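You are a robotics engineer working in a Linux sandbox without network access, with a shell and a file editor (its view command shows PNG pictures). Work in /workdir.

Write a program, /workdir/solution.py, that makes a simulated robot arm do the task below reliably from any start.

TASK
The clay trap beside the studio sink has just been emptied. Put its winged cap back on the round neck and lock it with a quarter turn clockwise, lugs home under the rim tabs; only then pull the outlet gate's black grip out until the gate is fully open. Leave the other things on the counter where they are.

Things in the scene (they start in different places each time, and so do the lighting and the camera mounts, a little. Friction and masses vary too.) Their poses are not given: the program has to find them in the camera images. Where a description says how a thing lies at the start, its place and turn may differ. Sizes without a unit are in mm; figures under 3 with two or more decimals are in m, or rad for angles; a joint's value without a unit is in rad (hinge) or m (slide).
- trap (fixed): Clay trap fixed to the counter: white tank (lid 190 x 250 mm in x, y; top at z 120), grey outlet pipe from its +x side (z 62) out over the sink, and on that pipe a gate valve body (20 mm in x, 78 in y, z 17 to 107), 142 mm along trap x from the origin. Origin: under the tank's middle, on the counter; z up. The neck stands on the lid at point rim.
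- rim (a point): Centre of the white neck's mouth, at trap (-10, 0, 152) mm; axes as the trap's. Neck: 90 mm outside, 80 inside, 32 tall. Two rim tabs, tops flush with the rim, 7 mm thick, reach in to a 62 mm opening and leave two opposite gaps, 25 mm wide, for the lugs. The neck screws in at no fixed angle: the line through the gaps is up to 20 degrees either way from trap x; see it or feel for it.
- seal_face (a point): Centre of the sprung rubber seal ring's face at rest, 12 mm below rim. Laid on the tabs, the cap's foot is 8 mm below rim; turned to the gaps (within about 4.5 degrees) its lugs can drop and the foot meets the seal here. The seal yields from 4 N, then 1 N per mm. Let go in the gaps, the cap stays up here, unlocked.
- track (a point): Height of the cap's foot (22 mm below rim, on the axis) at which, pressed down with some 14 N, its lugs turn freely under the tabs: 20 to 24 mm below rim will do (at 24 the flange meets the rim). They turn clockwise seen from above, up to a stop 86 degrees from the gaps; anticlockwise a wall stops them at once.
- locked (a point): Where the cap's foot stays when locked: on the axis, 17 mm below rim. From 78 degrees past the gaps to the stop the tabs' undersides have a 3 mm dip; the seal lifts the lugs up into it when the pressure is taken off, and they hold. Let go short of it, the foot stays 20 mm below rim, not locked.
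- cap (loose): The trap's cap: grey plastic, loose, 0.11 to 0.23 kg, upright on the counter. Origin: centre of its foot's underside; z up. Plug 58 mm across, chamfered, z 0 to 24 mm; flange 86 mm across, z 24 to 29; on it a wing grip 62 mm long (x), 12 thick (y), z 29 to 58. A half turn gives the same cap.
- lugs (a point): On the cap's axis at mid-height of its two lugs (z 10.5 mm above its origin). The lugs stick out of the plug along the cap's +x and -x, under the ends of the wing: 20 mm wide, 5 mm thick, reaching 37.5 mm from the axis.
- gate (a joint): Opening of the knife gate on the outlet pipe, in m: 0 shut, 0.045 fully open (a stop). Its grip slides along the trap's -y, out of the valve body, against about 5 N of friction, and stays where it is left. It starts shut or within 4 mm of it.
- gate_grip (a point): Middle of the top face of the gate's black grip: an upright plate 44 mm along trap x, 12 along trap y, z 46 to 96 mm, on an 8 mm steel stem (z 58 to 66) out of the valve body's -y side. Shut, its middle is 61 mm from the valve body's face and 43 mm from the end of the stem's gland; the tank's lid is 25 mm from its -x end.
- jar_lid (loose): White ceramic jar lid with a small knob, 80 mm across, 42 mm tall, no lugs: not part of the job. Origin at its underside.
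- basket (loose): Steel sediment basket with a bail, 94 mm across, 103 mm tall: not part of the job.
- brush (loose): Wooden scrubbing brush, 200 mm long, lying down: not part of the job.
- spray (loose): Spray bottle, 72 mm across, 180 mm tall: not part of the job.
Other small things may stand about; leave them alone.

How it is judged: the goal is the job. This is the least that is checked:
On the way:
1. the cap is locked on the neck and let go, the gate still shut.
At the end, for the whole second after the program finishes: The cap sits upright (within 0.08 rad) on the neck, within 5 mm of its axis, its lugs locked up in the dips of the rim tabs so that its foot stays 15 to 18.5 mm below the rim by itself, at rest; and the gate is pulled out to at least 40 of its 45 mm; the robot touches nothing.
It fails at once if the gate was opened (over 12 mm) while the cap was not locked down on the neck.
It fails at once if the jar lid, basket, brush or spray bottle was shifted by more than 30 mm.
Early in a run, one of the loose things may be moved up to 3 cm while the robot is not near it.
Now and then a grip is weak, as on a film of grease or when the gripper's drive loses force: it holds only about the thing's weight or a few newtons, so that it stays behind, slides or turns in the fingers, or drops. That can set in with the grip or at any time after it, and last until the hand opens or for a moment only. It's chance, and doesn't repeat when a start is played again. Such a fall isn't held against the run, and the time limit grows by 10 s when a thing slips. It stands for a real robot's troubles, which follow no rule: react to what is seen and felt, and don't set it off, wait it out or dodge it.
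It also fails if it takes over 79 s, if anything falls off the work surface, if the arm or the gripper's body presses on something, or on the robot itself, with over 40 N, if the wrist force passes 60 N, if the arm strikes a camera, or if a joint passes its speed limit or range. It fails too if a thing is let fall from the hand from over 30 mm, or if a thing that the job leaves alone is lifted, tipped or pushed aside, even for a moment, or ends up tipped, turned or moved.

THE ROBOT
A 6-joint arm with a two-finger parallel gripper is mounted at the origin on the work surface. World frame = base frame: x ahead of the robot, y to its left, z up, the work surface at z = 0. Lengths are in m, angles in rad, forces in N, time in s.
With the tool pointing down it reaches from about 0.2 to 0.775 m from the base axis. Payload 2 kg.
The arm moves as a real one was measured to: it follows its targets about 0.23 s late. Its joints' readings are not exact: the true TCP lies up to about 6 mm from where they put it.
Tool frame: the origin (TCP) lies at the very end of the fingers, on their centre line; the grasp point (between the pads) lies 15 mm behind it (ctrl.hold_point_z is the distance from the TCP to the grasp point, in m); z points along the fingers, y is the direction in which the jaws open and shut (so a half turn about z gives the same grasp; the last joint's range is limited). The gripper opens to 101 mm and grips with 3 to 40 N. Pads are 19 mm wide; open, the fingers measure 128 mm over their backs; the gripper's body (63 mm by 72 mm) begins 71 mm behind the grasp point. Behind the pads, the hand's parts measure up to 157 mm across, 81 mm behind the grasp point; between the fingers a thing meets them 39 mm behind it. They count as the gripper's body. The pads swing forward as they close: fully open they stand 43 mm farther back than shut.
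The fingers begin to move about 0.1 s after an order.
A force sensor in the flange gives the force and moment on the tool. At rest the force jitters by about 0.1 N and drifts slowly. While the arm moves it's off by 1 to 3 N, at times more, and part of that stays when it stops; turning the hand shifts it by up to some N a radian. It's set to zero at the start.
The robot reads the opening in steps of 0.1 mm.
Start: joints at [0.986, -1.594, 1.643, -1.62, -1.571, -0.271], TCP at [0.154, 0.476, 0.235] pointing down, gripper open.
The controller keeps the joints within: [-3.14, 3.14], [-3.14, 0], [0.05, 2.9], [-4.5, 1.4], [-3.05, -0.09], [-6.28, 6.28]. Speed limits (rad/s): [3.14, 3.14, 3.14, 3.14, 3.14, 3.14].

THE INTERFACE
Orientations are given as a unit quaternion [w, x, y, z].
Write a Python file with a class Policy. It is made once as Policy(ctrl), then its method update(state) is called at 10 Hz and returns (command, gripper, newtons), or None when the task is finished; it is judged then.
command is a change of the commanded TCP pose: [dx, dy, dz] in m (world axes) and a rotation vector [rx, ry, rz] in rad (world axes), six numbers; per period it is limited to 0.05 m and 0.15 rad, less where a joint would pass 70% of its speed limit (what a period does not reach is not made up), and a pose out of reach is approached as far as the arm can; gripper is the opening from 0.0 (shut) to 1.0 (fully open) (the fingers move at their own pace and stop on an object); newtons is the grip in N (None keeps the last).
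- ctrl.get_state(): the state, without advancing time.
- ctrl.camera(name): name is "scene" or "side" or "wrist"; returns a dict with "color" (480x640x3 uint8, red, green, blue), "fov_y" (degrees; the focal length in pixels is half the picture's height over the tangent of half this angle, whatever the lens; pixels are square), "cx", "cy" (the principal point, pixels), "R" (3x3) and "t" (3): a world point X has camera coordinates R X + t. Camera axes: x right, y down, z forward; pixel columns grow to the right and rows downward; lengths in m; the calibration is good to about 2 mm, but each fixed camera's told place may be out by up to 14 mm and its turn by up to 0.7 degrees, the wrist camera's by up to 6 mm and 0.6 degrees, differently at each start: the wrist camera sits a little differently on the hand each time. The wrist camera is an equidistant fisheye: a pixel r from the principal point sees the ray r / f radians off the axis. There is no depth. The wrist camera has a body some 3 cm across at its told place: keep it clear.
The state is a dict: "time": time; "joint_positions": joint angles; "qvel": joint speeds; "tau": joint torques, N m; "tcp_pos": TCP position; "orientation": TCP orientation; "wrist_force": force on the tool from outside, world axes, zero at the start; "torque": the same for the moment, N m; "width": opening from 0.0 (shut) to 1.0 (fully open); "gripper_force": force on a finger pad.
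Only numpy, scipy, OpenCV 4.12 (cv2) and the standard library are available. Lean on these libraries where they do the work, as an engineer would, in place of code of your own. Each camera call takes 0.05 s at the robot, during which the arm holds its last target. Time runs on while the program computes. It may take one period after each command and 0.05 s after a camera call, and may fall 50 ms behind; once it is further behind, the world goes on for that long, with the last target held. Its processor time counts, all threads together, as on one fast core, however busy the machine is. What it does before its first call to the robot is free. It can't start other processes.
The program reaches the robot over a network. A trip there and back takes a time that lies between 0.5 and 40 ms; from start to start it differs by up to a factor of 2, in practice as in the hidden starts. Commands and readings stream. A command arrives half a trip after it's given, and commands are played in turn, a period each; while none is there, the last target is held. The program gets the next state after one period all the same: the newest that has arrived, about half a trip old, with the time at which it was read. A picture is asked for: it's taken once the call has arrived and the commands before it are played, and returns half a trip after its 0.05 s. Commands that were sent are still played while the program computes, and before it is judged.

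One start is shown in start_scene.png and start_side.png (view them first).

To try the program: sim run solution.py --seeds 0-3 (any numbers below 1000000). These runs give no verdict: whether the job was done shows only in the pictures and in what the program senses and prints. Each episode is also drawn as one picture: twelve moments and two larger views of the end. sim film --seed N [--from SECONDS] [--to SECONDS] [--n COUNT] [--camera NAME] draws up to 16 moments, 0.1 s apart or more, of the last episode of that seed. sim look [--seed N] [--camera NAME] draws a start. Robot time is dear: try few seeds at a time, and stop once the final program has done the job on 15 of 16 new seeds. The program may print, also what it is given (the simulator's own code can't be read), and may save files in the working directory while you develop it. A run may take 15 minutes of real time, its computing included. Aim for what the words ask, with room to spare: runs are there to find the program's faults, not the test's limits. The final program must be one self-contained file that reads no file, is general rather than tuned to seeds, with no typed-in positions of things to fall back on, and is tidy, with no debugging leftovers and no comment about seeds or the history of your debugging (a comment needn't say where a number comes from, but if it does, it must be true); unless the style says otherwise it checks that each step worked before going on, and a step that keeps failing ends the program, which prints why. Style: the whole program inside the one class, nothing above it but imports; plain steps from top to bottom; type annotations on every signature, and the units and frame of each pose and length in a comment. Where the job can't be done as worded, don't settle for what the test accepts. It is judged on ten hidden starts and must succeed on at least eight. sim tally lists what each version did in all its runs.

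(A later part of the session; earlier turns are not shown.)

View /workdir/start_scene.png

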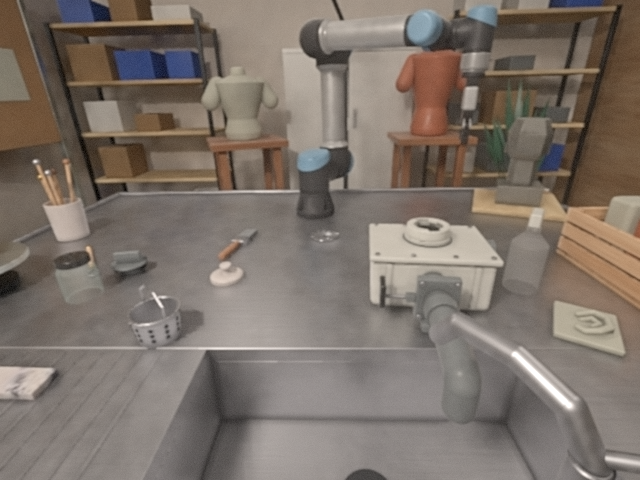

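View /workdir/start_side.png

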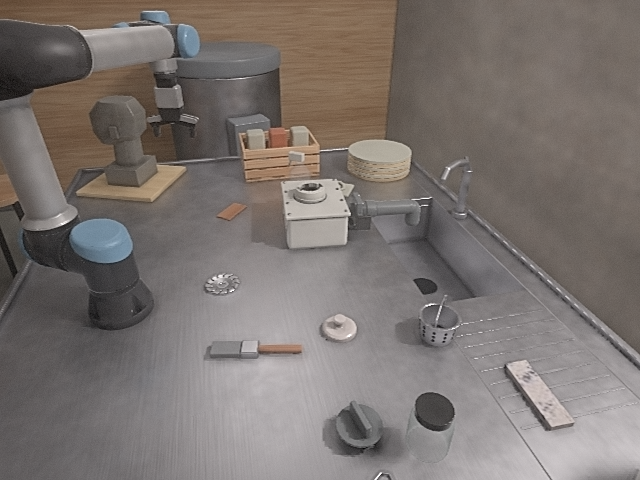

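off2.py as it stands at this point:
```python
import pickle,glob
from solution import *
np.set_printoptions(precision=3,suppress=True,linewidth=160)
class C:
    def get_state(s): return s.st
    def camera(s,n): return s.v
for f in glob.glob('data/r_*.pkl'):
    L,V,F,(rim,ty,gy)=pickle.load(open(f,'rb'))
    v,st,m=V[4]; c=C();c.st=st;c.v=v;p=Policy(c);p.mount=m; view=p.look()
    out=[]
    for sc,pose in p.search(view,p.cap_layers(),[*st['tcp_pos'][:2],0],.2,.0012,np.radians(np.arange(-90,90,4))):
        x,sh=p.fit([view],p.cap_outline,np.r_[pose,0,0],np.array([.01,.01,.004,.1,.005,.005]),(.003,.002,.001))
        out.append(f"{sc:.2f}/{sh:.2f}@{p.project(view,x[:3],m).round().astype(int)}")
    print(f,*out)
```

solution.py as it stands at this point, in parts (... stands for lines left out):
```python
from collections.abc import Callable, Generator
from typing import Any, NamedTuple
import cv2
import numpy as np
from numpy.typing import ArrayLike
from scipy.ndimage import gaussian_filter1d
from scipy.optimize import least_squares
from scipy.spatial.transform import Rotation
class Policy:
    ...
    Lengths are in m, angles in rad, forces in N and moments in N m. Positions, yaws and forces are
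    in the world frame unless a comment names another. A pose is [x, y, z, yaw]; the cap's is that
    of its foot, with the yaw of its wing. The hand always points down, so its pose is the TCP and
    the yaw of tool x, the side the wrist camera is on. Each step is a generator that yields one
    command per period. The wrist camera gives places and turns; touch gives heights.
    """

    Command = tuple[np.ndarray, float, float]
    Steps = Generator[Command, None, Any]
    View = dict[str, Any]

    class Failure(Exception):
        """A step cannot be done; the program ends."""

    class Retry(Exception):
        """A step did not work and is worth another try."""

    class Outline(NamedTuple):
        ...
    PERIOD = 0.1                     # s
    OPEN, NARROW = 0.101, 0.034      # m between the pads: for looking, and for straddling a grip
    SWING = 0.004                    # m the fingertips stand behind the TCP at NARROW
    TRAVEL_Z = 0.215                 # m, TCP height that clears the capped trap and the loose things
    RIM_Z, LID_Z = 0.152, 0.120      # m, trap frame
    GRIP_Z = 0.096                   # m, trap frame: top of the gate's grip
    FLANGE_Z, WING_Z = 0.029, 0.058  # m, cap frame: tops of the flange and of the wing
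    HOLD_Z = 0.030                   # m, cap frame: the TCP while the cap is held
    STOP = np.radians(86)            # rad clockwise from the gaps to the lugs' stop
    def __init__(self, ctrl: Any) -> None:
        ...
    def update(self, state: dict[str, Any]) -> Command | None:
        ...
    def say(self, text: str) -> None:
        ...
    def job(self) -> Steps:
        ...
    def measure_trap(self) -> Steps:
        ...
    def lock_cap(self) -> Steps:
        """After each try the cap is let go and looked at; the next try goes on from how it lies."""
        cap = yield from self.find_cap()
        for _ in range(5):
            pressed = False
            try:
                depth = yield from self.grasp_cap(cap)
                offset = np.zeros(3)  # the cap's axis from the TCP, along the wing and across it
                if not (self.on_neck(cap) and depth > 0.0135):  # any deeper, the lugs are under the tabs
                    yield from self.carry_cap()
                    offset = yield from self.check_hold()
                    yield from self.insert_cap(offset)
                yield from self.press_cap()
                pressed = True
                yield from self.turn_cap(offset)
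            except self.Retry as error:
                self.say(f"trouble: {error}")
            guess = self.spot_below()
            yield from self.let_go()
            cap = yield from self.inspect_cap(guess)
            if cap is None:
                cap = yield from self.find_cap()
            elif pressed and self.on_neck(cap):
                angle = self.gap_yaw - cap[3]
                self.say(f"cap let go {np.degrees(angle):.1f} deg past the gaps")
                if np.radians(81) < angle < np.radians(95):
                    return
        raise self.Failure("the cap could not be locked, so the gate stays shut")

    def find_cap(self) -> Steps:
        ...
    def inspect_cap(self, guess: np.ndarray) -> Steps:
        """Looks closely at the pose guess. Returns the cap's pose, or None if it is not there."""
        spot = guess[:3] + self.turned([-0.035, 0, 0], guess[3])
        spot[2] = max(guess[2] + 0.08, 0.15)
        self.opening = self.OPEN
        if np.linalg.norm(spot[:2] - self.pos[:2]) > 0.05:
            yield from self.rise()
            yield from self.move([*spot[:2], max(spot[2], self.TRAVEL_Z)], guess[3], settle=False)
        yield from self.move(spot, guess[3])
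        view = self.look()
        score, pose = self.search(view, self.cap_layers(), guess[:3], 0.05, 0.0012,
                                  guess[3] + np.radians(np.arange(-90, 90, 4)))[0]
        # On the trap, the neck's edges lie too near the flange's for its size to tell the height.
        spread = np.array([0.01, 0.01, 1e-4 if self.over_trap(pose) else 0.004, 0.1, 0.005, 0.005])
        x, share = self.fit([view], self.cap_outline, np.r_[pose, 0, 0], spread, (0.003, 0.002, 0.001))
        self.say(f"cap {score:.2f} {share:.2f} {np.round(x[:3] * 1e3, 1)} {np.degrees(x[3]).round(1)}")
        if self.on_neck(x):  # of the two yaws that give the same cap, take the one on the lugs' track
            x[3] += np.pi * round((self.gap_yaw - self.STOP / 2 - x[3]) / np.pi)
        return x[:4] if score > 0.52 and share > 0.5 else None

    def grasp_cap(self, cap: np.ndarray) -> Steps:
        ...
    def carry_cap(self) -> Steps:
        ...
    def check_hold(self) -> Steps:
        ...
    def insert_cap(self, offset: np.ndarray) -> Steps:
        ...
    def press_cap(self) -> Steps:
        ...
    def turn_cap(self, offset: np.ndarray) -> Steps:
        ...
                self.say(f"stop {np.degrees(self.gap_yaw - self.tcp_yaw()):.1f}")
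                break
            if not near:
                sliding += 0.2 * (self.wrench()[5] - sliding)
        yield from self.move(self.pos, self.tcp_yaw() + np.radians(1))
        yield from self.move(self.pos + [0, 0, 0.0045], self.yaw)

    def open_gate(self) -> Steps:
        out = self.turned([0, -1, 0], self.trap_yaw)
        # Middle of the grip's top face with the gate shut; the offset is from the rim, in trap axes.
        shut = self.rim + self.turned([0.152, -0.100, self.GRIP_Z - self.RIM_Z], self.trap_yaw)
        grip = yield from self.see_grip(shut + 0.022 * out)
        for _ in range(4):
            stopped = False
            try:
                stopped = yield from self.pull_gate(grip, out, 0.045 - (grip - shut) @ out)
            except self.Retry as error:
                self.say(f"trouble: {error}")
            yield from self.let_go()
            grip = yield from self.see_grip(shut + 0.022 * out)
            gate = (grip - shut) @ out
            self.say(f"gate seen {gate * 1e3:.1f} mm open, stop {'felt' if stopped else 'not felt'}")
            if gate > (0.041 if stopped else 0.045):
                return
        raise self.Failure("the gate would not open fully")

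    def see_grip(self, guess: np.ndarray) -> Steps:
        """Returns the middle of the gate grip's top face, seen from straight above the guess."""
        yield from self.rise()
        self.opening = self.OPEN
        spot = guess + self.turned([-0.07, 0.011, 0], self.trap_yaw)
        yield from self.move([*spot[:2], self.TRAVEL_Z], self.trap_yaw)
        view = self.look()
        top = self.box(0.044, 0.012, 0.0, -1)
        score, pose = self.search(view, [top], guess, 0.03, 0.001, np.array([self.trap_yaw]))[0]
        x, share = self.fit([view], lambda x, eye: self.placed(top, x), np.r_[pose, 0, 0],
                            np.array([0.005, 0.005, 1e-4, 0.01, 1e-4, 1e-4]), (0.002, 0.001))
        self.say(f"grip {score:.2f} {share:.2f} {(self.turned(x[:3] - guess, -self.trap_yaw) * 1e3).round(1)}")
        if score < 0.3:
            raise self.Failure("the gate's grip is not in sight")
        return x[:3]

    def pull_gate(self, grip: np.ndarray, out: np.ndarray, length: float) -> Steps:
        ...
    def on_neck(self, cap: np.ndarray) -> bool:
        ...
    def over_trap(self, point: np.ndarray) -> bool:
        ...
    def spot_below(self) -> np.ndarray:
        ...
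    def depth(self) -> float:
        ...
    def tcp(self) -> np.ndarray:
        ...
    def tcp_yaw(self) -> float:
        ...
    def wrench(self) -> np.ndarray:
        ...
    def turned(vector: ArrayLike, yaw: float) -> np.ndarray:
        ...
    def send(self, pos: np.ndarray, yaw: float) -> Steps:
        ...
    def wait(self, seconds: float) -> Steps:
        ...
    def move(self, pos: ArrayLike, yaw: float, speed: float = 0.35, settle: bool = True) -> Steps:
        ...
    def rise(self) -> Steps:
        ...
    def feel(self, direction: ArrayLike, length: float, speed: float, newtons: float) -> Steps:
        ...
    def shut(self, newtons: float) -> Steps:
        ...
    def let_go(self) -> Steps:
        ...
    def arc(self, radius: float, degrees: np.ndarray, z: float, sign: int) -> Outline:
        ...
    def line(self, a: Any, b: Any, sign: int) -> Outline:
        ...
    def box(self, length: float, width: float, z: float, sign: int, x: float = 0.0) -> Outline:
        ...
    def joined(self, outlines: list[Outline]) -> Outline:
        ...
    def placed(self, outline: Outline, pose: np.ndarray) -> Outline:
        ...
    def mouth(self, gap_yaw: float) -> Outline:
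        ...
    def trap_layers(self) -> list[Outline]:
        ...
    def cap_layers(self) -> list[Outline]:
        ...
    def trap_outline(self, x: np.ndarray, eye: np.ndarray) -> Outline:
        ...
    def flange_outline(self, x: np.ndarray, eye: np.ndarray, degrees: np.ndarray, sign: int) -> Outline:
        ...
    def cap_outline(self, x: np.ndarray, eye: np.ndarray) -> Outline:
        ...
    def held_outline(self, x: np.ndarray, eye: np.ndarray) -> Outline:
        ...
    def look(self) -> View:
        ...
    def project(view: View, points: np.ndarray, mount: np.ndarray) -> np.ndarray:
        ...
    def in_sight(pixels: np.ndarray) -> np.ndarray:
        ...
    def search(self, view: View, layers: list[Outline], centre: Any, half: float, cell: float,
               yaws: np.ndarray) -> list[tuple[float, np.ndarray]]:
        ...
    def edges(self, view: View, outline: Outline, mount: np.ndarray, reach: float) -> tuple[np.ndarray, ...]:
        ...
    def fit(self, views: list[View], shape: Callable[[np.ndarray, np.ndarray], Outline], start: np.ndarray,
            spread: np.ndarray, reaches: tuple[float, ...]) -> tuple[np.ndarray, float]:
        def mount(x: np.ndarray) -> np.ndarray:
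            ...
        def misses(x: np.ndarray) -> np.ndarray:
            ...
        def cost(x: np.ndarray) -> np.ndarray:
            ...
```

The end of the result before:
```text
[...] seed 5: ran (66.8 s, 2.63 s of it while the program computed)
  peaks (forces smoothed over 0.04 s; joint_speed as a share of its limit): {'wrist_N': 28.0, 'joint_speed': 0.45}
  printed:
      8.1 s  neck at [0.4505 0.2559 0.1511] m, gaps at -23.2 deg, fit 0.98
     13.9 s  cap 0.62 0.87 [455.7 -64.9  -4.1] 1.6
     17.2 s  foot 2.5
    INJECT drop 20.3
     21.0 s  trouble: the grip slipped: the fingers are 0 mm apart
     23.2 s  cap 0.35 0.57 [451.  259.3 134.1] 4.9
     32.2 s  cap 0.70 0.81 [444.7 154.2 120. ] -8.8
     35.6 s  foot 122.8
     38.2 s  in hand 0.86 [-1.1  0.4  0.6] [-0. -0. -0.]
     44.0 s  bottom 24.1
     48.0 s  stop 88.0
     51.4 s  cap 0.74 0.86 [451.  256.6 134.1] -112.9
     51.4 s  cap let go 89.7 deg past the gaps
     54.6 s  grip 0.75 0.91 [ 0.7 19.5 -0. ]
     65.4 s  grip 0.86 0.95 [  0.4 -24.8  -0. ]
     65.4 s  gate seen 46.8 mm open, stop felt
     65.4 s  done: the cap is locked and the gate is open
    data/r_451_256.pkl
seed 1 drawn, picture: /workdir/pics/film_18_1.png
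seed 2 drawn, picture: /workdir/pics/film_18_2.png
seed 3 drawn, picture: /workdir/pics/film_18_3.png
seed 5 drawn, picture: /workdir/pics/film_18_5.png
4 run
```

```bash
cd /workdir; cat > t3.py <<'E'
import pickle,glob,cv2,numpy as np
out=[]
for f in ('451_256','507_32','486_91','377_249'):
    L,V,F,(rim,ty,gy)=pickle.load(open(f'data/r_{f}.pkl','rb'))
    i,px,s,x=[a for a in F if len(a[1])>150 and len(a[2])==6][-1]
    c=px[:90].mean(0).astype(int)-90
    im=cv2.resize(cv2.normalize(V[i][0]['color'][c[1]:c[1]+180,c[0]:c[0]+180,::-1],None,0,255,32),None,fx=4,fy=4,interpolation=2)
    for p in px: cv2.circle(im,tuple(((p-c+.5)*4).astype(int).tolist()),1,(0,255,0),-1)
    out.append(im)
cv2.imwrite('m.png',np.vstack([np.hstack(out[:2]),np.hstack(out[2:])]))
E
python3 t3.py
```

View /workdir/m.png

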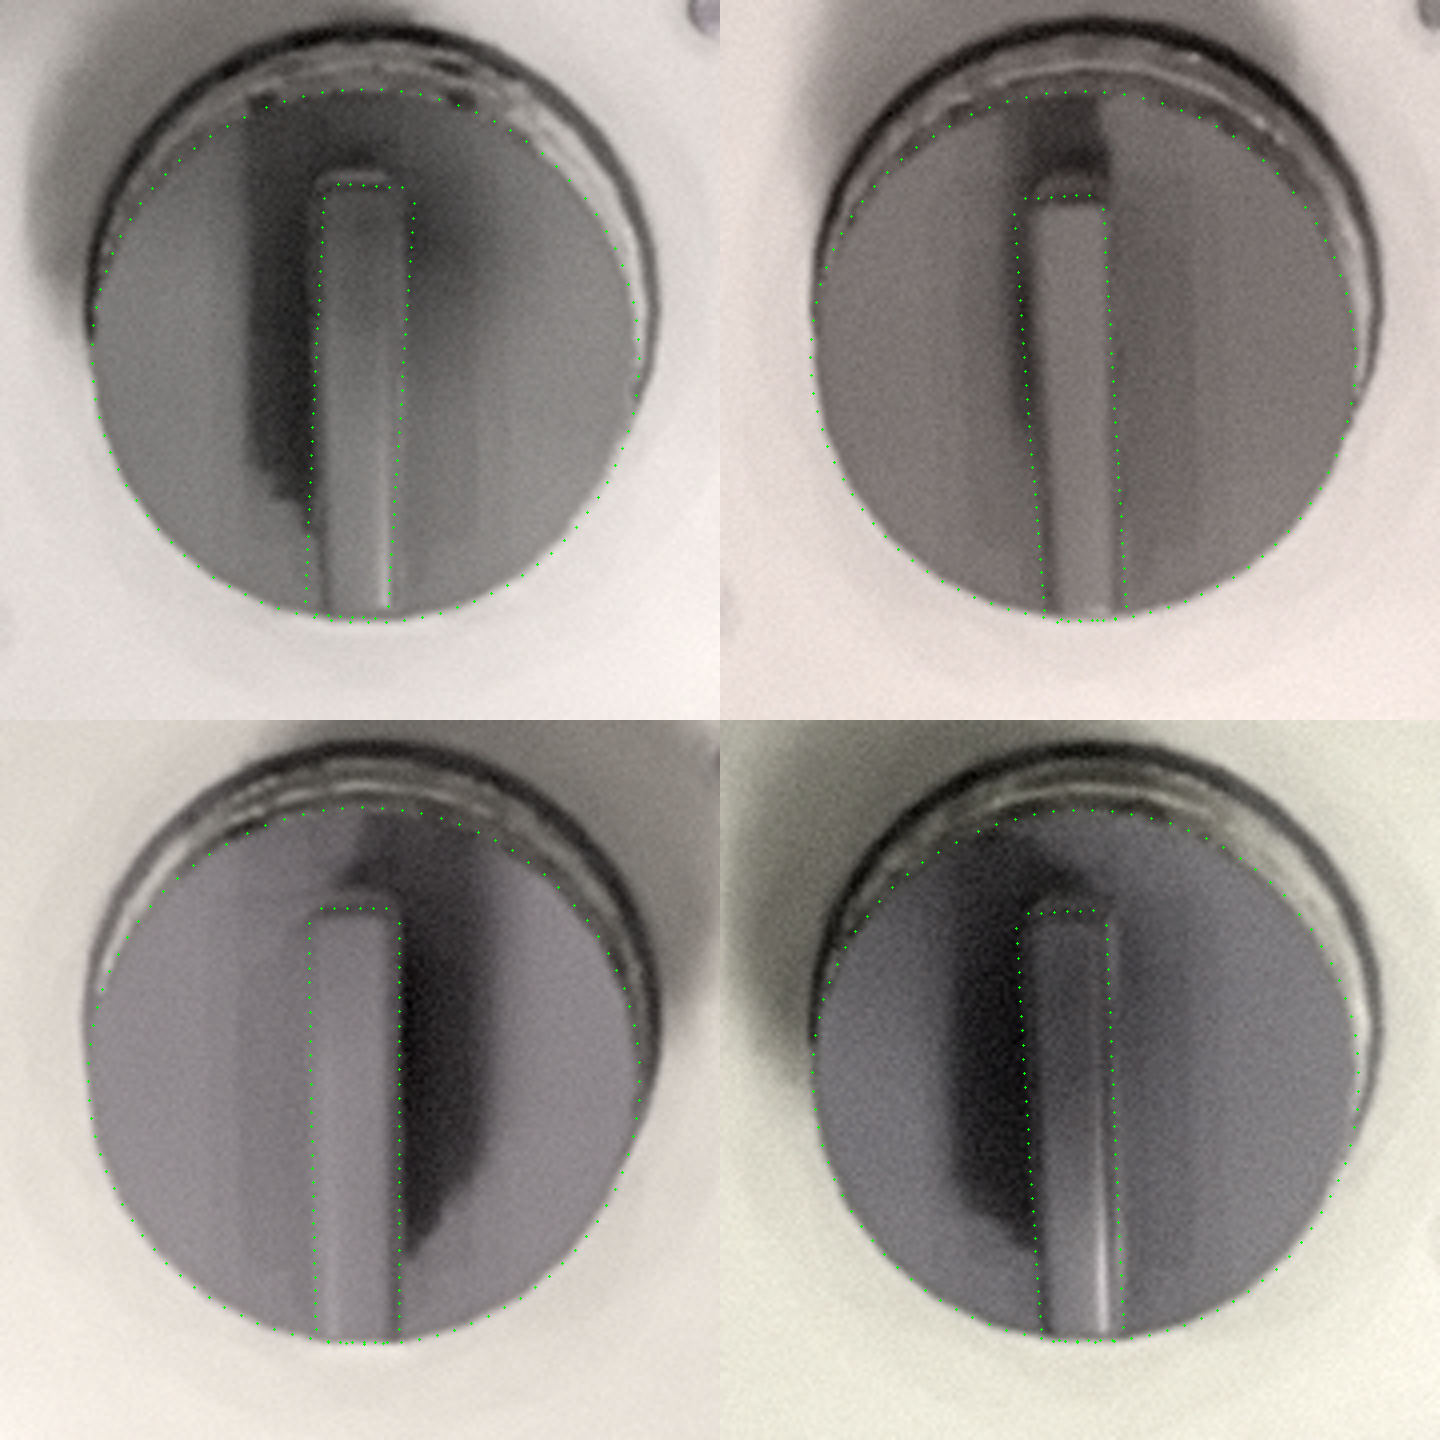

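```bash
cd /workdir; cat >> solution.py <<'E'

    def wing_yaw(self, view: View, cap: np.ndarray) -> float:
        """The yaw, near the pose cap's, along which the wing's rounded edges add up most sharply."""
        along, across = np.meshgrid(np.linspace(-0.024, 0.024, 49), np.linspace(-0.009, 0.009, 55))
        patch = np.c_[along.ravel(), across.ravel(), np.full(along.size, self.WING_Z)]  # cap frame
        yaws, sharpness = cap[3] + np.radians(np.arange(-7, 7.1, 0.25)), []
        for yaw in yaws:
            pixels = self.project(view, self.turned(patch, yaw) + cap[:3], self.mount)
            profile = self.sample(view, pixels.reshape(*along.shape, 2)).mean(1)
            sharpness.append(np.sum(np.diff(profile) ** 2))
        return float(yaws[np.argmax(sharpness)])

    @staticmethod
    def sample(view: View, pixels: np.ndarray) -> np.ndarray:
        return cv2.remap(view["grey"], pixels.astype(np.float32), None, cv2.INTER_CUBIC,
                         borderMode=cv2.BORDER_REPLICATE)
E
cat > off4.py <<'E'
import pickle,glob
from solution import *
class C:
    def get_state(s): return s.st
    def camera(s,n): return s.v
for f in glob.glob('data/r_*.pkl'):
    L,V,F,(rim,ty,gy)=pickle.load(open(f,'rb'))
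    for i,px,start,x in F:
        v,st,m=V[i]
        if len(px)<150 or len(x)!=6 or st['width']<.2 or np.linalg.norm(x[:2]-rim[:2])>.008: continue
        c=C();c.st=st;c.v=v;p=Policy(c);p.mount=m
        print(f,st['time'],np.degrees([gy-x[3],gy-p.wing_yaw(p.look(),x)]).round(1))
E
python3 off4.py; sed -n '/-- shapes/,$p' solution.py | head -5
```

```text
data/r_481_49.pkl 44.4583 [87.6 83.9]
data/r_486_91.pkl 30.025 [29.6 34.6]
data/r_486_91.pkl 45.5 [85.6 84.9]
data/r_377_249.pkl 45.925 [84.9 85.6]
data/r_507_32.pkl 23.7833 [1.4 1.9]
data/r_507_32.pkl 40.8667 [83.2 82.2]
data/r_451_256.pkl 23.2 [-28.1 -28.3]
data/r_451_256.pkl 51.4333 [89.7 85.5]
data/r_486_111.pkl 36.9917 [85.5 86. ]
    # ---------------------------------------------------------------- shapes

    def arc(self, radius: float, degrees: np.ndarray, z: float, sign: int) -> Outline:
        angles = np.radians(degrees)
        normals = np.c_[np.cos(angles), np.sin(angles), 0 * angles]
```

```bash
cd /workdir; cat > edit.py <<'E'
import re
s=open('solution.py').read()
def R(a,b):
    global s
    assert s.count(a)==1,a
    s=s.replace(a,b)
for key in('f"in hand','f"foot ','f"bottom ','f"stop {','f"grip {'):
    s,n=re.subn(r' *self\.say\('+re.escape(key)+r'.*\n','',s); assert n==1,key
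s,n=re.subn(r' *self\.say\(f"cap \{score.*\n','''        if score < 0.52 or share < 0.5:
            return None
        x[3] = self.wing_yaw(view, x)
''',s); assert n==1
R("        return x[:4] if score > 0.52 and share > 0.5 else None","""        self.say(f"cap at {x[:3].round(4)} m, wing at {np.degrees(x[3]):.1f} deg, match {score:.2f}")
        return x[:4]""")
R("np.radians(81) < angle","np.radians(80) < angle")
R("depth > 0.0135):  # any deeper, the lugs are under the tabs","depth > 0.014):  # any deeper, the lugs are already in")
R("x, share = self.fit([view], lambda x, eye: self.placed(top, x), np.r_[pose, 0, 0],\n                            np","x, _ = self.fit([view], lambda x, eye: self.placed(top, x), np.r_[pose, 0, 0],\n                        np")
R("""        if score < 0.3:
            raise self.Failure("the gate's grip is not in sight")
""","")
R("""np.array([self.trap_yaw]))[0]
""","""np.array([self.trap_yaw]))[0]
        if score < 0.3:
            raise self.Failure("the gate's grip is not in sight")
""")
R("""    def open_gate(self) -> Steps:
""",'''    def open_gate(self) -> Steps:
        """Pulls the grip until it is seen to stand at the end of its travel."""
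''')
R("    Command = tuple[np.ndarray, float, float]\n","    Command = tuple[np.ndarray, float, float]  # change of pose, opening from 0 to 1, grip force\n")
R("    View = dict[str, Any]\n",'    View = dict[str, Any]                      # a camera call\'s result, with "grey": log brightness\n')
R("# the cap's axis from the TCP, along the wing and across it","# the cap's axis from the TCP, in axes turned to the hand's yaw")
i=s.index("    # ---------------------------------------------------------------- shapes")
s=s[:i]+'''    # ---------------------------------------------------------------- shapes
    # Outlines are in the thing's own frame until placed. The trap's frame is here shifted to the rim.
    # x is a pose followed by two tilts; eye is the camera's position.

    def arc(self, radius: float, degrees: np.ndarray, z: float, sign: int) -> Outline:
        """Points about the z axis, with outward normals."""
        angles = np.radians(degrees)
        normals = np.c_[np.cos(angles), np.sin(angles), np.zeros(len(angles))]
        return self.Outline(radius * normals + [0, 0, z], normals, np.full(len(angles), sign))

    def line(self, a: np.ndarray, b: np.ndarray, sign: int) -> Outline:
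        """Points between a and b, with normals to the right."""
        length = np.linalg.norm(b - a)
        count = int(np.clip(length / 0.002, 6, 30))
        normals = np.tile(np.cross(b - a, [0, 0, 1]) / length, (count, 1))
        return self.Outline(np.linspace(a, b, count + 2)[1:-1], normals, np.full(count, sign))

    def box(self, length: float, width: float, z: float, sign: int, middle_x: float = 0.0) -> Outline:
        corners = np.array([[1, 1, 0], [-1, 1, 0], [-1, -1, 0], [1, -1, 0]]) * [length / 2, width / 2, 0]
        corners += [middle_x, 0, z]
        return self.joined([self.line(corners[i - 1], corners[i], sign) for i in range(4)])

    def joined(self, outlines: list[Outline]) -> Outline:
        return self.Outline(*map(np.concatenate, zip(*outlines)))

    def placed(self, outline: Outline, x: np.ndarray) -> Outline:
        turn = Rotation.from_euler("ZXY", x[3:6])
        return self.Outline(turn.apply(outline.points) + x[:3], turn.apply(outline.normals), outline.sign)

    def mouth(self, gap_yaw: float) -> Outline:
        """The dark opening between the rim tabs; gap_yaw is in the trap frame."""
        left, right = (self.turned([1, 0, 0], np.radians(side)) for side in (22.8, -22.8))  # a gap's sides
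        half = self.joined([self.arc(0.031, np.linspace(28, 152, 30), 0.0, -1),
                            self.arc(0.040, np.linspace(-14, 14, 7), 0.0, -1),
                            self.line(0.039 * left, 0.032 * left, -1),
                            self.line(0.032 * right, 0.039 * right, -1)])
        return self.joined([self.placed(half, np.r_[0, 0, 0, gap_yaw + turn, 0, 0]) for turn in (0, np.pi)])

    def trap_layers(self) -> list[Outline]:
        """The lid's edge and the neck's opening."""
        return [self.box(0.19, 0.25, self.LID_Z - self.RIM_Z, 0, middle_x=0.01),
                self.arc(0.031, np.arange(0, 360, 5), 0.0, 0)]

    def cap_layers(self) -> list[Outline]:
        """The flange's edge and the wing's, just under its rounded top."""
        return [self.arc(0.043, np.arange(0, 360, 4), self.FLANGE_Z, 0),
                self.box(0.062, 0.012, self.WING_Z - 0.002, 0)]

    def trap_outline(self, x: np.ndarray, eye: np.ndarray) -> Outline:
        return self.placed(self.joined([self.trap_layers()[0], self.mouth(x[6])]), x)

    def flange_outline(self, x: np.ndarray, eye: np.ndarray, degrees: np.ndarray, sign: int) -> Outline:
        """The flange's silhouette: its top edge, or its lower edge where its side faces the eye."""
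        flange = self.placed(self.arc(0.043, degrees, self.FLANGE_Z, sign), x)
        flange.points[((eye - flange.points) * flange.normals).sum(1) > 0, 2] -= 0.005
        return flange

    def cap_outline(self, x: np.ndarray, eye: np.ndarray) -> Outline:
        return self.joined([self.flange_outline(x, eye, np.arange(0, 360, 4), 0),
                            self.placed(self.cap_layers()[1], x)])

    def held_outline(self, x: np.ndarray, eye: np.ndarray) -> Outline:
        """As much of the flange as the shut fingers leave in sight, dark against the white trap."""
        return self.flange_outline(x, eye, np.arange(-100, 101, 2), -1)

    # ---------------------------------------------------------------- vision

    def look(self) -> View:
        view = dict(self.ctrl.camera("wrist"))
        grey = cv2.cvtColor(view["color"], cv2.COLOR_RGB2GRAY).astype(np.float32)
        view["grey"] = cv2.GaussianBlur(np.log(grey + 20), (0, 0), 0.7)
        return view

    @staticmethod
    def project(view: View, points: np.ndarray, mount: np.ndarray) -> np.ndarray:
        """World points to fisheye pixels (column, row), allowing for the mount error."""
        turn = Rotation.from_rotvec(mount[3:6]).as_matrix()
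        local = points @ (turn @ view["R"]).T + turn @ view["t"] + mount[:3]  # camera frame
        focal = len(view["grey"]) / 2 / np.tan(np.radians(view["fov_y"]) / 2) * (1 + mount[6])
        radius = np.hypot(local[..., :1], local[..., 1:2]) + 1e-12
        return [view["cx"], view["cy"]] + local[..., :2] * focal * np.arctan2(radius, local[..., 2:]) / radius

    @staticmethod
    def sample(view: View, pixels: np.ndarray, interpolation: int = cv2.INTER_CUBIC) -> np.ndarray:
        return cv2.remap(view["grey"], pixels.astype(np.float32), None, interpolation,
                         borderMode=cv2.BORDER_REPLICATE)

    @staticmethod
    def in_sight(pixels: np.ndarray) -> np.ndarray:
        """Which pixels are in the picture and not on the open hand."""
        u, v = pixels[..., 0], pixels[..., 1]
        return (u > 2) & (u < 637) & (v > 2) & (v < np.where(np.abs(u - 295) < 95, 350, 285))

    def search(self, view: View, layers: list[Outline], centre: ArrayLike, half: float, cell: float,
               yaws: np.ndarray) -> list[tuple[float, np.ndarray]]:
        """The best (score from 0 to 1, pose) pairs for a level thing within half of centre, on a grid of cell.

        Each layer is matched by edge direction to a plan of the picture at that layer's height.
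        """
        scores = []
        for layer in layers:
            margin = int(np.linalg.norm(layer.points[:, :2], axis=1).max() / cell) + 2
            axis = cell * np.arange(-int(half / cell) - margin, int(half / cell) + margin + 1)
            grid = np.dstack(np.broadcast_arrays(axis, axis[:, None], layer.points[0, 2])) + centre
            pixels = self.project(view, grid, self.mount)
            plan = self.sample(view, pixels, cv2.INTER_LINEAR)
            slope = (cv2.Sobel(plan, -1, 1, 0) + 1j * cv2.Sobel(plan, -1, 0, 1)) / 8
            # Squaring doubles the angle, so that it does not matter which side of an edge is brighter.
            field = self.in_sight(pixels) * slope ** 2 / (np.abs(slope) ** 2 + 0.015 ** 2)
            field = np.dstack([field.real, field.imag]).astype(np.float32)
            maps = []
            for yaw in yaws:
                points, normals, _ = self.placed(layer, np.r_[0, 0, 0, yaw, 0, 0])
                cells = np.round(points / cell).astype(int) + margin
                doubled = (normals[:, 0] + 1j * normals[:, 1]) ** 2 / len(points)
                template = np.zeros((2 * margin + 1, 2 * margin + 1, 2), np.float32)
                np.add.at(template, (cells[:, 1], cells[:, 0]), np.c_[doubled.real, doubled.imag])
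                maps.append(cv2.matchTemplate(field, template, cv2.TM_CCORR))
            scores.append(np.maximum(maps, 0))
        score = np.prod(scores, axis=0) ** (1 / len(layers))
        best, found = score.max(0), []
        for _ in range(5):
            _, peak, _, (col, row) = cv2.minMaxLoc(best)
            shift = (np.array([col, row]) - int(half / cell)) * cell
            found.append((peak, np.r_[np.add(centre, [*shift, 0]), yaws[score[:, row, col].argmax()]]))
            cv2.circle(best, (col, row), int(0.05 / cell), 0, -1)
        return found

    def edges(self, view: View, outline: Outline, mount: np.ndarray, reach: float) -> tuple[np.ndarray, ...]:
        """Finds the strongest edge within reach of each point of a placed outline, along its normal.

        Returns the edges' pixels, their unit normals in the picture, which are clear, and which in sight.
        """
        points, normals, sign = outline
        across = np.arange(-reach - 0.001, reach + 0.001, 0.0002)
        pixels = self.project(view, points[:, None] + across[:, None] * normals[:, None], mount)
        profiles = np.exp(self.sample(view, pixels))
        drop = -gaussian_filter1d(profiles, 2, order=1, mode="nearest") / profiles.mean(1)[:, None]
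        drop = np.where(sign[:, None] == 0, np.abs(drop), sign[:, None] * drop)
        pick = np.arange(len(points)), (drop * np.exp(-0.5 * (across / reach) ** 2)).argmax(1)
        ahead = points + 0.001 * np.cross([0, 0, 1], normals)
        along = self.project(view, ahead, mount) - self.project(view, points, mount)
        square = along[:, ::-1] * [1, -1] / np.linalg.norm(along, axis=1)[:, None]
        seen = self.in_sight(pixels[pick])
        return pixels[pick], square, seen & (drop[pick] > 0.003), seen

    def fit(self, views: list[View], shape: Callable[[np.ndarray, np.ndarray], Outline], start: np.ndarray,
            spread: np.ndarray, reaches: tuple[float, ...]) -> tuple[np.ndarray, float]:
        """Fits shape's unknowns to the pictures' edges, looking ever nearer, about start give or take spread.

        Unknowns past the seventh are the mount error. Returns the unknowns, and the share of the
        outline in sight that lies within a pixel of an edge.
        """
        def mount(x: np.ndarray) -> np.ndarray:
            return x[7:] if len(x) > 7 else self.mount

        def misses(x: np.ndarray) -> np.ndarray:
            points = shape(x, eye).points
            return np.concatenate([((self.project(view, points, mount(x)) - pixels) * square).sum(1)[clear]
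                                   for view, (pixels, square, clear, _) in zip(views, found)])

        def cost(x: np.ndarray) -> np.ndarray:
            scale = 400 * reach  # pixels; misses much larger than this count for little
            return np.r_[scale * np.arctan(misses(x) / scale), (x - start) / spread]

        x, eye = start, -views[0]["R"].T @ views[0]["t"]
        for reach in reaches:
            found = [self.edges(view, shape(x, eye), mount(x), reach) for view in views]
            x = least_squares(cost, x, x_scale=spread, max_nfev=8).x
        return x, float((np.abs(misses(x)) < 1).sum() / max(sum(seen.sum() for *_, seen in found), 1))

    def wing_yaw(self, view: View, cap: np.ndarray) -> float:
        """The yaw, near that of the pose cap, along which the wing's rounded edges add up most sharply."""
        along, across = np.meshgrid(np.linspace(-0.024, 0.024, 49), np.linspace(-0.009, 0.009, 55))
        patch = np.c_[along.ravel(), across.ravel(), np.full(along.size, self.WING_Z)]  # cap frame
        yaws, sharpness = cap[3] + np.radians(np.arange(-7, 7.1, 0.25)), []
        for yaw in yaws:
            pixels = self.project(view, self.turned(patch, yaw) + cap[:3], self.mount)
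            profile = self.sample(view, pixels.reshape(*along.shape, 2)).mean(1)
            sharpness.append(np.sum(np.diff(profile) ** 2))
        return float(yaws[np.argmax(sharpness)])
'''
open('solution.py','w').write(s)
E
python3 edit.py; sed -n 60,290p solution.py; awk 'length>120' solution.py; sim run solution.py --seeds 100-105
```

```text
        self.steps = self.job()

    def update(self, state: dict[str, Any]) -> Command | None:
        self.state = state
        try:
            return next(self.steps, None)
        except self.Failure as error:
            self.say(f"stopped: {error}")
            return None

    def say(self, text: str) -> None:
        print(f"{self.state['time']:5.1f} s  {text}")

    # ---------------------------------------------------------------- the job

    def job(self) -> Steps:
        yield from self.measure_trap()
        yield from self.lock_cap()
        yield from self.open_gate()
        self.say("done: the cap is locked and the gate is open")

    def measure_trap(self) -> Steps:
        """Finds the neck and its gaps. Views a quarter turn apart also give the camera's mount error."""
        overview = np.array([0.45, 0.12, 0.37])  # TCP over the middle of the counter
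        yield from self.move(overview, 0.0)
        views = [self.look()]
        score, pose = self.search(views[0], self.trap_layers(), [*overview[:2], self.RIM_Z], 0.36, 0.004,
                                  np.radians(np.arange(-45, 46, 3)))[0]
        if score < 0.4:
            raise self.Failure("the trap is not in sight")
        for turn in (-np.pi / 2, 0.0):
            yield from self.move([*pose[:2], self.TRAVEL_Z], pose[3] + turn)
            views.append(self.look())
        _, gaps = self.search(views[-1], [self.mouth(0.0)], pose[:3], 0.02, 0.0007,
                              pose[3] + np.radians(np.arange(-30, 31, 3)))[0]
        # Unknowns: the rim's pose, its two tilts, the gaps' yaw in the trap frame, the mount error.
        start = np.r_[gaps[:3], pose[3], 0, 0, gaps[3] - pose[3], self.mount]
        spread = np.r_[0.02, 0.02, 0.003, 0.1, 0.005, 0.005, 0.2, [0.003] * 3, [0.005] * 3, 0.004]
        x, share = self.fit(views, self.trap_outline, start, spread, (0.008, 0.005, 0.003, 0.0015))
        if share < 0.6:
            raise self.Failure("the trap's outline does not fit the pictures")
        self.rim, self.trap_yaw, self.gap_yaw, self.mount = x[:3], x[3], x[3] + x[6], x[7:]
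        self.say(f"neck at {self.rim.round(4)} m, gaps at {np.degrees(self.gap_yaw):.1f} deg, fit {share:.2f}")

    def lock_cap(self) -> Steps:
        """After each try the cap is let go and looked at; the next try goes on from how it lies."""
        cap = yield from self.find_cap()
        for _ in range(5):
            pressed = False
            try:
                depth = yield from self.grasp_cap(cap)
                offset = np.zeros(3)  # the cap's axis from the TCP, in axes turned to the hand's yaw
                if not (self.on_neck(cap) and depth > 0.014):  # any deeper, the lugs are already in
                    yield from self.carry_cap()
                    offset = yield from self.check_hold()
                    yield from self.insert_cap(offset)
                yield from self.press_cap()
                pressed = True
                yield from self.turn_cap(offset)
            except self.Retry as error:
                self.say(f"trouble: {error}")
            guess = self.spot_below()
            yield from self.let_go()
            cap = yield from self.inspect_cap(guess)
            if cap is None:
                cap = yield from self.find_cap()
            elif pressed and self.on_neck(cap):
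                angle = self.gap_yaw - cap[3]
                self.say(f"cap let go {np.degrees(angle):.1f} deg past the gaps")
                if np.radians(80) < angle < np.radians(95):
                    return
        raise self.Failure("the cap could not be locked, so the gate stays shut")

    def find_cap(self) -> Steps:
        """Looks from above for likely spots, on the counter or on the trap, and inspects them."""
        yaws = np.radians(np.arange(-90, 90, 7.5))
        doubtful = []
        for station in np.array([[0.5, -0.25, 0.33], [*self.rim[:2], 0.37], [0.33, -0.25, 0.33]]):  # TCP
            yield from self.rise()
            yield from self.move(station, 0.0)
            view = self.look()
            found = [(score, pose) for score, pose in
                     self.search(view, self.cap_layers(), [*station[:2], 0.0], 0.33, 0.002, yaws)
                     if not self.over_trap(pose) and 0.28 < np.hypot(*pose[:2]) < 0.77]
            if self.over_trap(station):
                for z in (self.LID_Z, self.RIM_Z - 0.010):
                    found += self.search(view, self.cap_layers(), [*self.rim[:2], z], 0.13, 0.002, yaws)[:1]
            for score, guess in sorted(found, key=lambda item: -item[0]):
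                if score < 0.53:
                    doubtful.append((score, guess))
                elif (cap := (yield from self.inspect_cap(guess))) is not None:
                    return cap
        for _, guess in sorted(doubtful, key=lambda item: -item[0])[:3]:
            if (cap := (yield from self.inspect_cap(guess))) is not None:
                return cap
        raise self.Failure("no upright cap is in sight")

    def inspect_cap(self, guess: np.ndarray) -> Steps:
        """Looks closely at the pose guess. Returns the cap's pose, or None if it is not there."""
        spot = guess[:3] + self.turned([-0.035, 0, 0], guess[3])
        spot[2] = max(guess[2] + 0.08, 0.15)
        self.opening = self.OPEN
        if np.linalg.norm(spot[:2] - self.pos[:2]) > 0.05:
            yield from self.rise()
            yield from self.move([*spot[:2], max(spot[2], self.TRAVEL_Z)], guess[3], settle=False)
        yield from self.move(spot, guess[3])
        view = self.look()
        score, pose = self.search(view, self.cap_layers(), guess[:3], 0.05, 0.0012,
                                  guess[3] + np.radians(np.arange(-90, 90, 4)))[0]
        # On the trap, the neck's edges lie too near the flange's for its size to tell the height.
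        spread = np.array([0.01, 0.01, 1e-4 if self.over_trap(pose) else 0.004, 0.1, 0.005, 0.005])
        x, share = self.fit([view], self.cap_outline, np.r_[pose, 0, 0], spread, (0.003, 0.002, 0.001))
        if score < 0.52 or share < 0.5:
            return None
        x[3] = self.wing_yaw(view, x)
        if self.on_neck(x):  # of the two yaws that give the same cap, take the one on the lugs' track
            x[3] += np.pi * round((self.gap_yaw - self.STOP / 2 - x[3]) / np.pi)
        self.say(f"cap at {x[:3].round(4)} m, wing at {np.degrees(x[3]):.1f} deg, match {score:.2f}")
        return x[:4]

    def grasp_cap(self, cap: np.ndarray) -> Steps:
        """Feels for the flange and grips the wing just above it. Returns the foot's depth below the rim."""
        xy = self.rim[:2] if self.on_neck(cap) else cap[:2]
        on_trap = self.over_trap(cap)
        flange = self.counter_z + self.FLANGE_Z + (cap[2] if on_trap else 0.0)
        margin = 0.024 if on_trap and cap[2] > self.LID_Z + 0.005 else 0.005
        self.opening = self.NARROW
        yield from self.move([*xy, flange + margin + 0.04], cap[3], settle=False)
        yield from self.move([*xy, flange + margin], cap[3], speed=0.1)
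        self.zero = self.wrench()
        if not (yield from self.feel([0, 0, -1], margin + 0.018, 0.007, 4.0)):
            raise self.Retry("the fingers did not meet the cap's flange")
        foot = self.pos[2] + self.SWING - self.FLANGE_Z
        if not on_trap and abs(foot) < 0.008:
            self.counter_z = foot
        yield from self.move([*xy, foot + self.HOLD_Z], self.yaw, settle=False)
        yield from self.shut(40.0)
        self.holding = True
        return self.depth()

    def carry_cap(self) -> Steps:
        """Brings the cap 25 mm over the rim, its lugs over the gaps."""
        height = self.counter_z + self.RIM_Z + self.HOLD_Z + 0.025
        yield from self.move([*self.pos[:2], height], self.yaw, speed=0.25, settle=False)
        yield from self.move([*self.rim[:2], height], self.gap_yaw, speed=0.25)

    def check_hold(self) -> Steps:
        """Returns the held cap's offset from the TCP. A cap that has shifted is set down on the lid."""
        start = np.r_[self.tcp()[:2], self.rim[2] - self.depth(), self.yaw, 0, 0]
        x, share = self.fit([self.look()], self.held_outline, start,
                            np.array([0.005, 0.002, 0.005, 1e-4, 1e-4, 1e-4]), (0.004, 0.002, 0.001))
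        along, _, up = self.turned(x[:3] - start[:3], -self.yaw)
        if share > 0.6 and abs(along) < 0.005 and up > -0.005:
            return np.array([along, 0, 0])
        corner = self.rim + self.turned([0.062, -0.085, 0], self.trap_yaw)  # free part of the lid
        yield from self.move([*corner[:2], self.pos[2]], self.yaw, speed=0.2, settle=False)
        yield from self.move(self.pos - [0, 0, 0.028], self.yaw, speed=0.1)
        self.zero = self.wrench()
        yield from self.feel([0, 0, -1], 0.035, 0.012, 5.0)
        raise self.Retry("the cap had shifted in the fingers")

    def insert_cap(self, offset: np.ndarray) -> Steps:
        """Lowers the lugs through the gaps on to the seal."""
        self.zero = self.wrench()
        yield from self.send(np.r_[(self.rim - self.turned(offset, self.yaw))[:2], self.pos[2]], self.yaw)
        for depth, speed in ((-0.002, 0.018), (0.016, 0.009)):
            if (yield from self.feel([0, 0, -1], depth - self.depth(), speed, 11.0)):
                raise self.Retry(f"the cap stopped {self.depth() * 1e3:.0f} mm below the rim")

    def press_cap(self) -> Steps:
        """Presses until the flange meets the rim, then eases off into the middle of the track."""
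        if not (yield from self.feel([0, 0, -1], 0.032 - self.depth(), 0.005, 21.0)):
            raise self.Retry("the flange did not meet the rim")
        if self.depth() < 0.017:
            raise self.Retry(f"the cap stopped {self.depth() * 1e3:.0f} mm below the rim")
        yield from self.move(self.pos + [0, 0, 0.0012], self.yaw)

    def turn_cap(self, offset: np.ndarray) -> Steps:
        """Turns clockwise about the cap's axis until the stop is felt, and lets the lugs rise."""
        axis = self.pos + self.turned(offset, self.yaw)
        sliding = self.wrench()[5]  # moment about z while the lugs run freely
        while (angle := self.gap_yaw - self.yaw) < self.STOP + np.radians(8):
            near = angle > self.STOP - np.radians(10)
            yaw = self.yaw - (0.015 if near else 0.06)
            yield from self.send(axis - self.turned(offset, yaw), yaw)
            if self.wrench()[5] - sliding > (0.25 if near else 0.6):
                break
            if not near:
                sliding += 0.2 * (self.wrench()[5] - sliding)
        yield from self.move(self.pos, self.tcp_yaw() + np.radians(1))
        yield from self.move(self.pos + [0, 0, 0.0045], self.yaw)

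    def open_gate(self) -> Steps:
        """Pulls the grip until it is seen to stand at the end of its travel."""
        out = self.turned([0, -1, 0], self.trap_yaw)
        # Middle of the grip's top face with the gate shut; the offset is from the rim, in trap axes.
        shut = self.rim + self.turned([0.152, -0.100, self.GRIP_Z - self.RIM_Z], self.trap_yaw)
        grip = yield from self.see_grip(shut + 0.022 * out)
        for _ in range(4):
            stopped = False
            try:
                stopped = yield from self.pull_gate(grip, out, 0.045 - (grip - shut) @ out)
            except self.Retry as error:
                self.say(f"trouble: {error}")
            yield from self.let_go()
            grip = yield from self.see_grip(shut + 0.022 * out)
            gate = (grip - shut) @ out
            self.say(f"gate seen {gate * 1e3:.1f} mm open, stop {'felt' if stopped else 'not felt'}")
            if gate > (0.041 if stopped else 0.045):
                return
        raise self.Failure("the gate would not open fully")

    def see_grip(self, guess: np.ndarray) -> Steps:
        """Returns the middle of the gate grip's top face, seen from straight above the guess."""
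        yield from self.rise()
        self.opening = self.OPEN
        spot = guess + self.turned([-0.07, 0.011, 0], self.trap_yaw)
        yield from self.move([*spot[:2], self.TRAVEL_Z], self.trap_yaw)
        view = self.look()
        top = self.box(0.044, 0.012, 0.0, -1)
        score, pose = self.search(view, [top], guess, 0.03, 0.001, np.array([self.trap_yaw]))[0]
        if score < 0.3:
            raise self.Failure("the gate's grip is not in sight")
        x, _ = self.fit([view], lambda x, eye: self.placed(top, x), np.r_[pose, 0, 0],
                        np.array([0.005, 0.005, 1e-4, 0.01, 1e-4, 1e-4]), (0.002, 0.001))
        return x[:3]

    def pull_gate(self, grip: np.ndarray, out: np.ndarray, length: float) -> Steps:
        """Takes the grip from above and pulls it about length along out. Returns whether the stop was felt."""
        self.opening = self.NARROW
        yield from self.move([*grip[:2], self.pos[2] - 0.04], self.trap_yaw, settle=False)
seed 100: ran (49.31 s, 1.6 s of it while the program computed)
  peaks (forces smoothed over 0.04 s; joint_speed as a share of its limit): {'wrist_N': 26.28, 'joint_speed': 0.48}
  printed:
      8.3 s  neck at [0.4395 0.2195 0.1534] m, gaps at 3.4 deg, fit 0.97
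     14.2 s  cap at [ 4.824e-01 -1.283e-01 -3.000e-04] m, wing at 27.4 deg, match 0.78
     35.0 s  cap at [0.44   0.22   0.1364] m, wing at -82.0 deg, match 0.69
     35.0 s  cap let go 85.4 deg past the gaps
     47.9 s  gate seen 46.2 mm open, stop felt
     47.9 s  done: the cap is locked and the gate is open
seed 101: ran (55.58 s, 1.57 s of it while the program computed)
  peaks (forces smoothed over 0.04 s; joint_speed as a share of its limit): {'wrist_N': 30.13, 'joint_speed': 0.46}
  printed:
      7.9 s  neck at [0.4391 0.1745 0.1537] m, gaps at -2.0 deg, fit 0.95
     12.8 s  cap at [ 0.5014 -0.284   0.    ] m, wing at -7.6 deg, match 0.80
     17.5 s  trouble: the grip slipped: the fingers are 0 mm apart
     19.7 s  cap at [ 5.024e-01 -2.845e-01  3.000e-04] m, wing at -6.4 deg, match 0.77
     41.1 s  cap at [0.4395 0.1753 0.1367] m, wing at -87.3 deg, match 0.84
     41.1 s  cap let go 85.3 deg past the gaps
     54.2 s  gate seen 46.3 mm open, stop felt
     54.2 s  done: the cap is locked and the gate is open
seed 102: ran (48.53 s, 1.45 s of it while the program computed)
  peaks (forces smoothed over 0.04 s; joint_speed as a share of its limit): {'wrist_N': 26.12, 'joint_speed': 0.46}
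  printed:
      8.1 s  neck at [0.5428 0.0633 0.1494] m, gaps at -3.7 deg, fit 0.94
     13.4 s  cap at [ 0.4903 -0.2762 -0.0029] m, wing at 47.2 deg, match 0.75
     34.2 s  cap at [0.5426 0.0644 0.1324] m, wing at -87.9 deg, match 0.78
     34.2 s  cap let go 84.2 deg past the gaps
     47.1 s  gate seen 45.4 mm open, stop felt
     47.1 s  done: the cap is locked and the gate is open
seed 103: ran (50.08 s, 1.36 s of it while the program computed)
  peaks (forces smoothed over 0.04 s; joint_speed as a share of its limit): {'wrist_N': 34.56, 'joint_speed': 0.46}
  printed:
      7.7 s  neck at [0.4028 0.2299 0.1527] m, gaps at 17.0 deg, fit 0.97
     13.3 s  cap at [ 0.576  -0.3203 -0.0014] m, wing at -3.6 deg, match 0.56
     35.8 s  cap at [0.4033 0.2305 0.1357] m, wing at -68.7 deg, match 0.73
     35.8 s  cap let go 85.7 deg past the gaps
     48.7 s  gate seen 46.6 mm open, stop felt
     48.7 s  done: the cap is locked and the gate is open
seed 104: ran (49.16 s, 1.26 s of it while the program computed)
  peaks (forces smoothed over 0.04 s; joint_speed as a share of its limit): {'wrist_N': 29.07, 'joint_speed': 0.48}
  printed:
      8.0 s  neck at [0.4585 0.1555 0.1539] m, gaps at -13.9 deg, fit 0.99
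     13.9 s  cap at [ 4.961e-01 -3.350e-01 -4.000e-04] m, wing at 59.2 deg, match 0.73
     34.6 s  cap at [0.4594 0.1561 0.1369] m, wing at -98.2 deg, match 0.69
     34.6 s  cap let go 84.4 deg past the gaps
     47.8 s  gate seen 45.3 mm open, stop felt
     47.8 s  done: the cap is locked and the gate is open
seed 105: ran (51.39 s, 1.36 s of it while the program computed)
  peaks (forces smoothed over 0.04 s; joint_speed as a share of its limit): {'wrist_N': 28.2, 'joint_speed': 0.49}
  printed:
      8.0 s  neck at [0.4169 0.3202 0.1525] m, gaps at 2.6 deg, fit 0.99
     14.6 s  cap at [ 0.5778 -0.2665 -0.0009] m, wing at -58.5 deg, match 0.83
     37.0 s  cap at [0.4176 0.3207 0.1355] m, wing at -82.2 deg, match 0.84
     37.0 s  cap let go 84.7 deg past the gaps
     50.0 s  gate seen 46.9 mm open, stop not felt
     50.0 s  done: the cap is locked and the gate is open
seed 100 drawn, picture: /workdir/pics/film_24_100.png
seed 101 drawn, picture: /workdir/pics/film_24_101.png
seed 102 drawn, picture: /workdir/pics/film_24_102.png
seed 103 drawn, picture: /workdir/pics/film_24_103.png
seed 104 drawn, picture: /workdir/pics/film_24_104.png
seed 105 drawn, picture: /workdir/pics/film_24_105.png
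6 run
```

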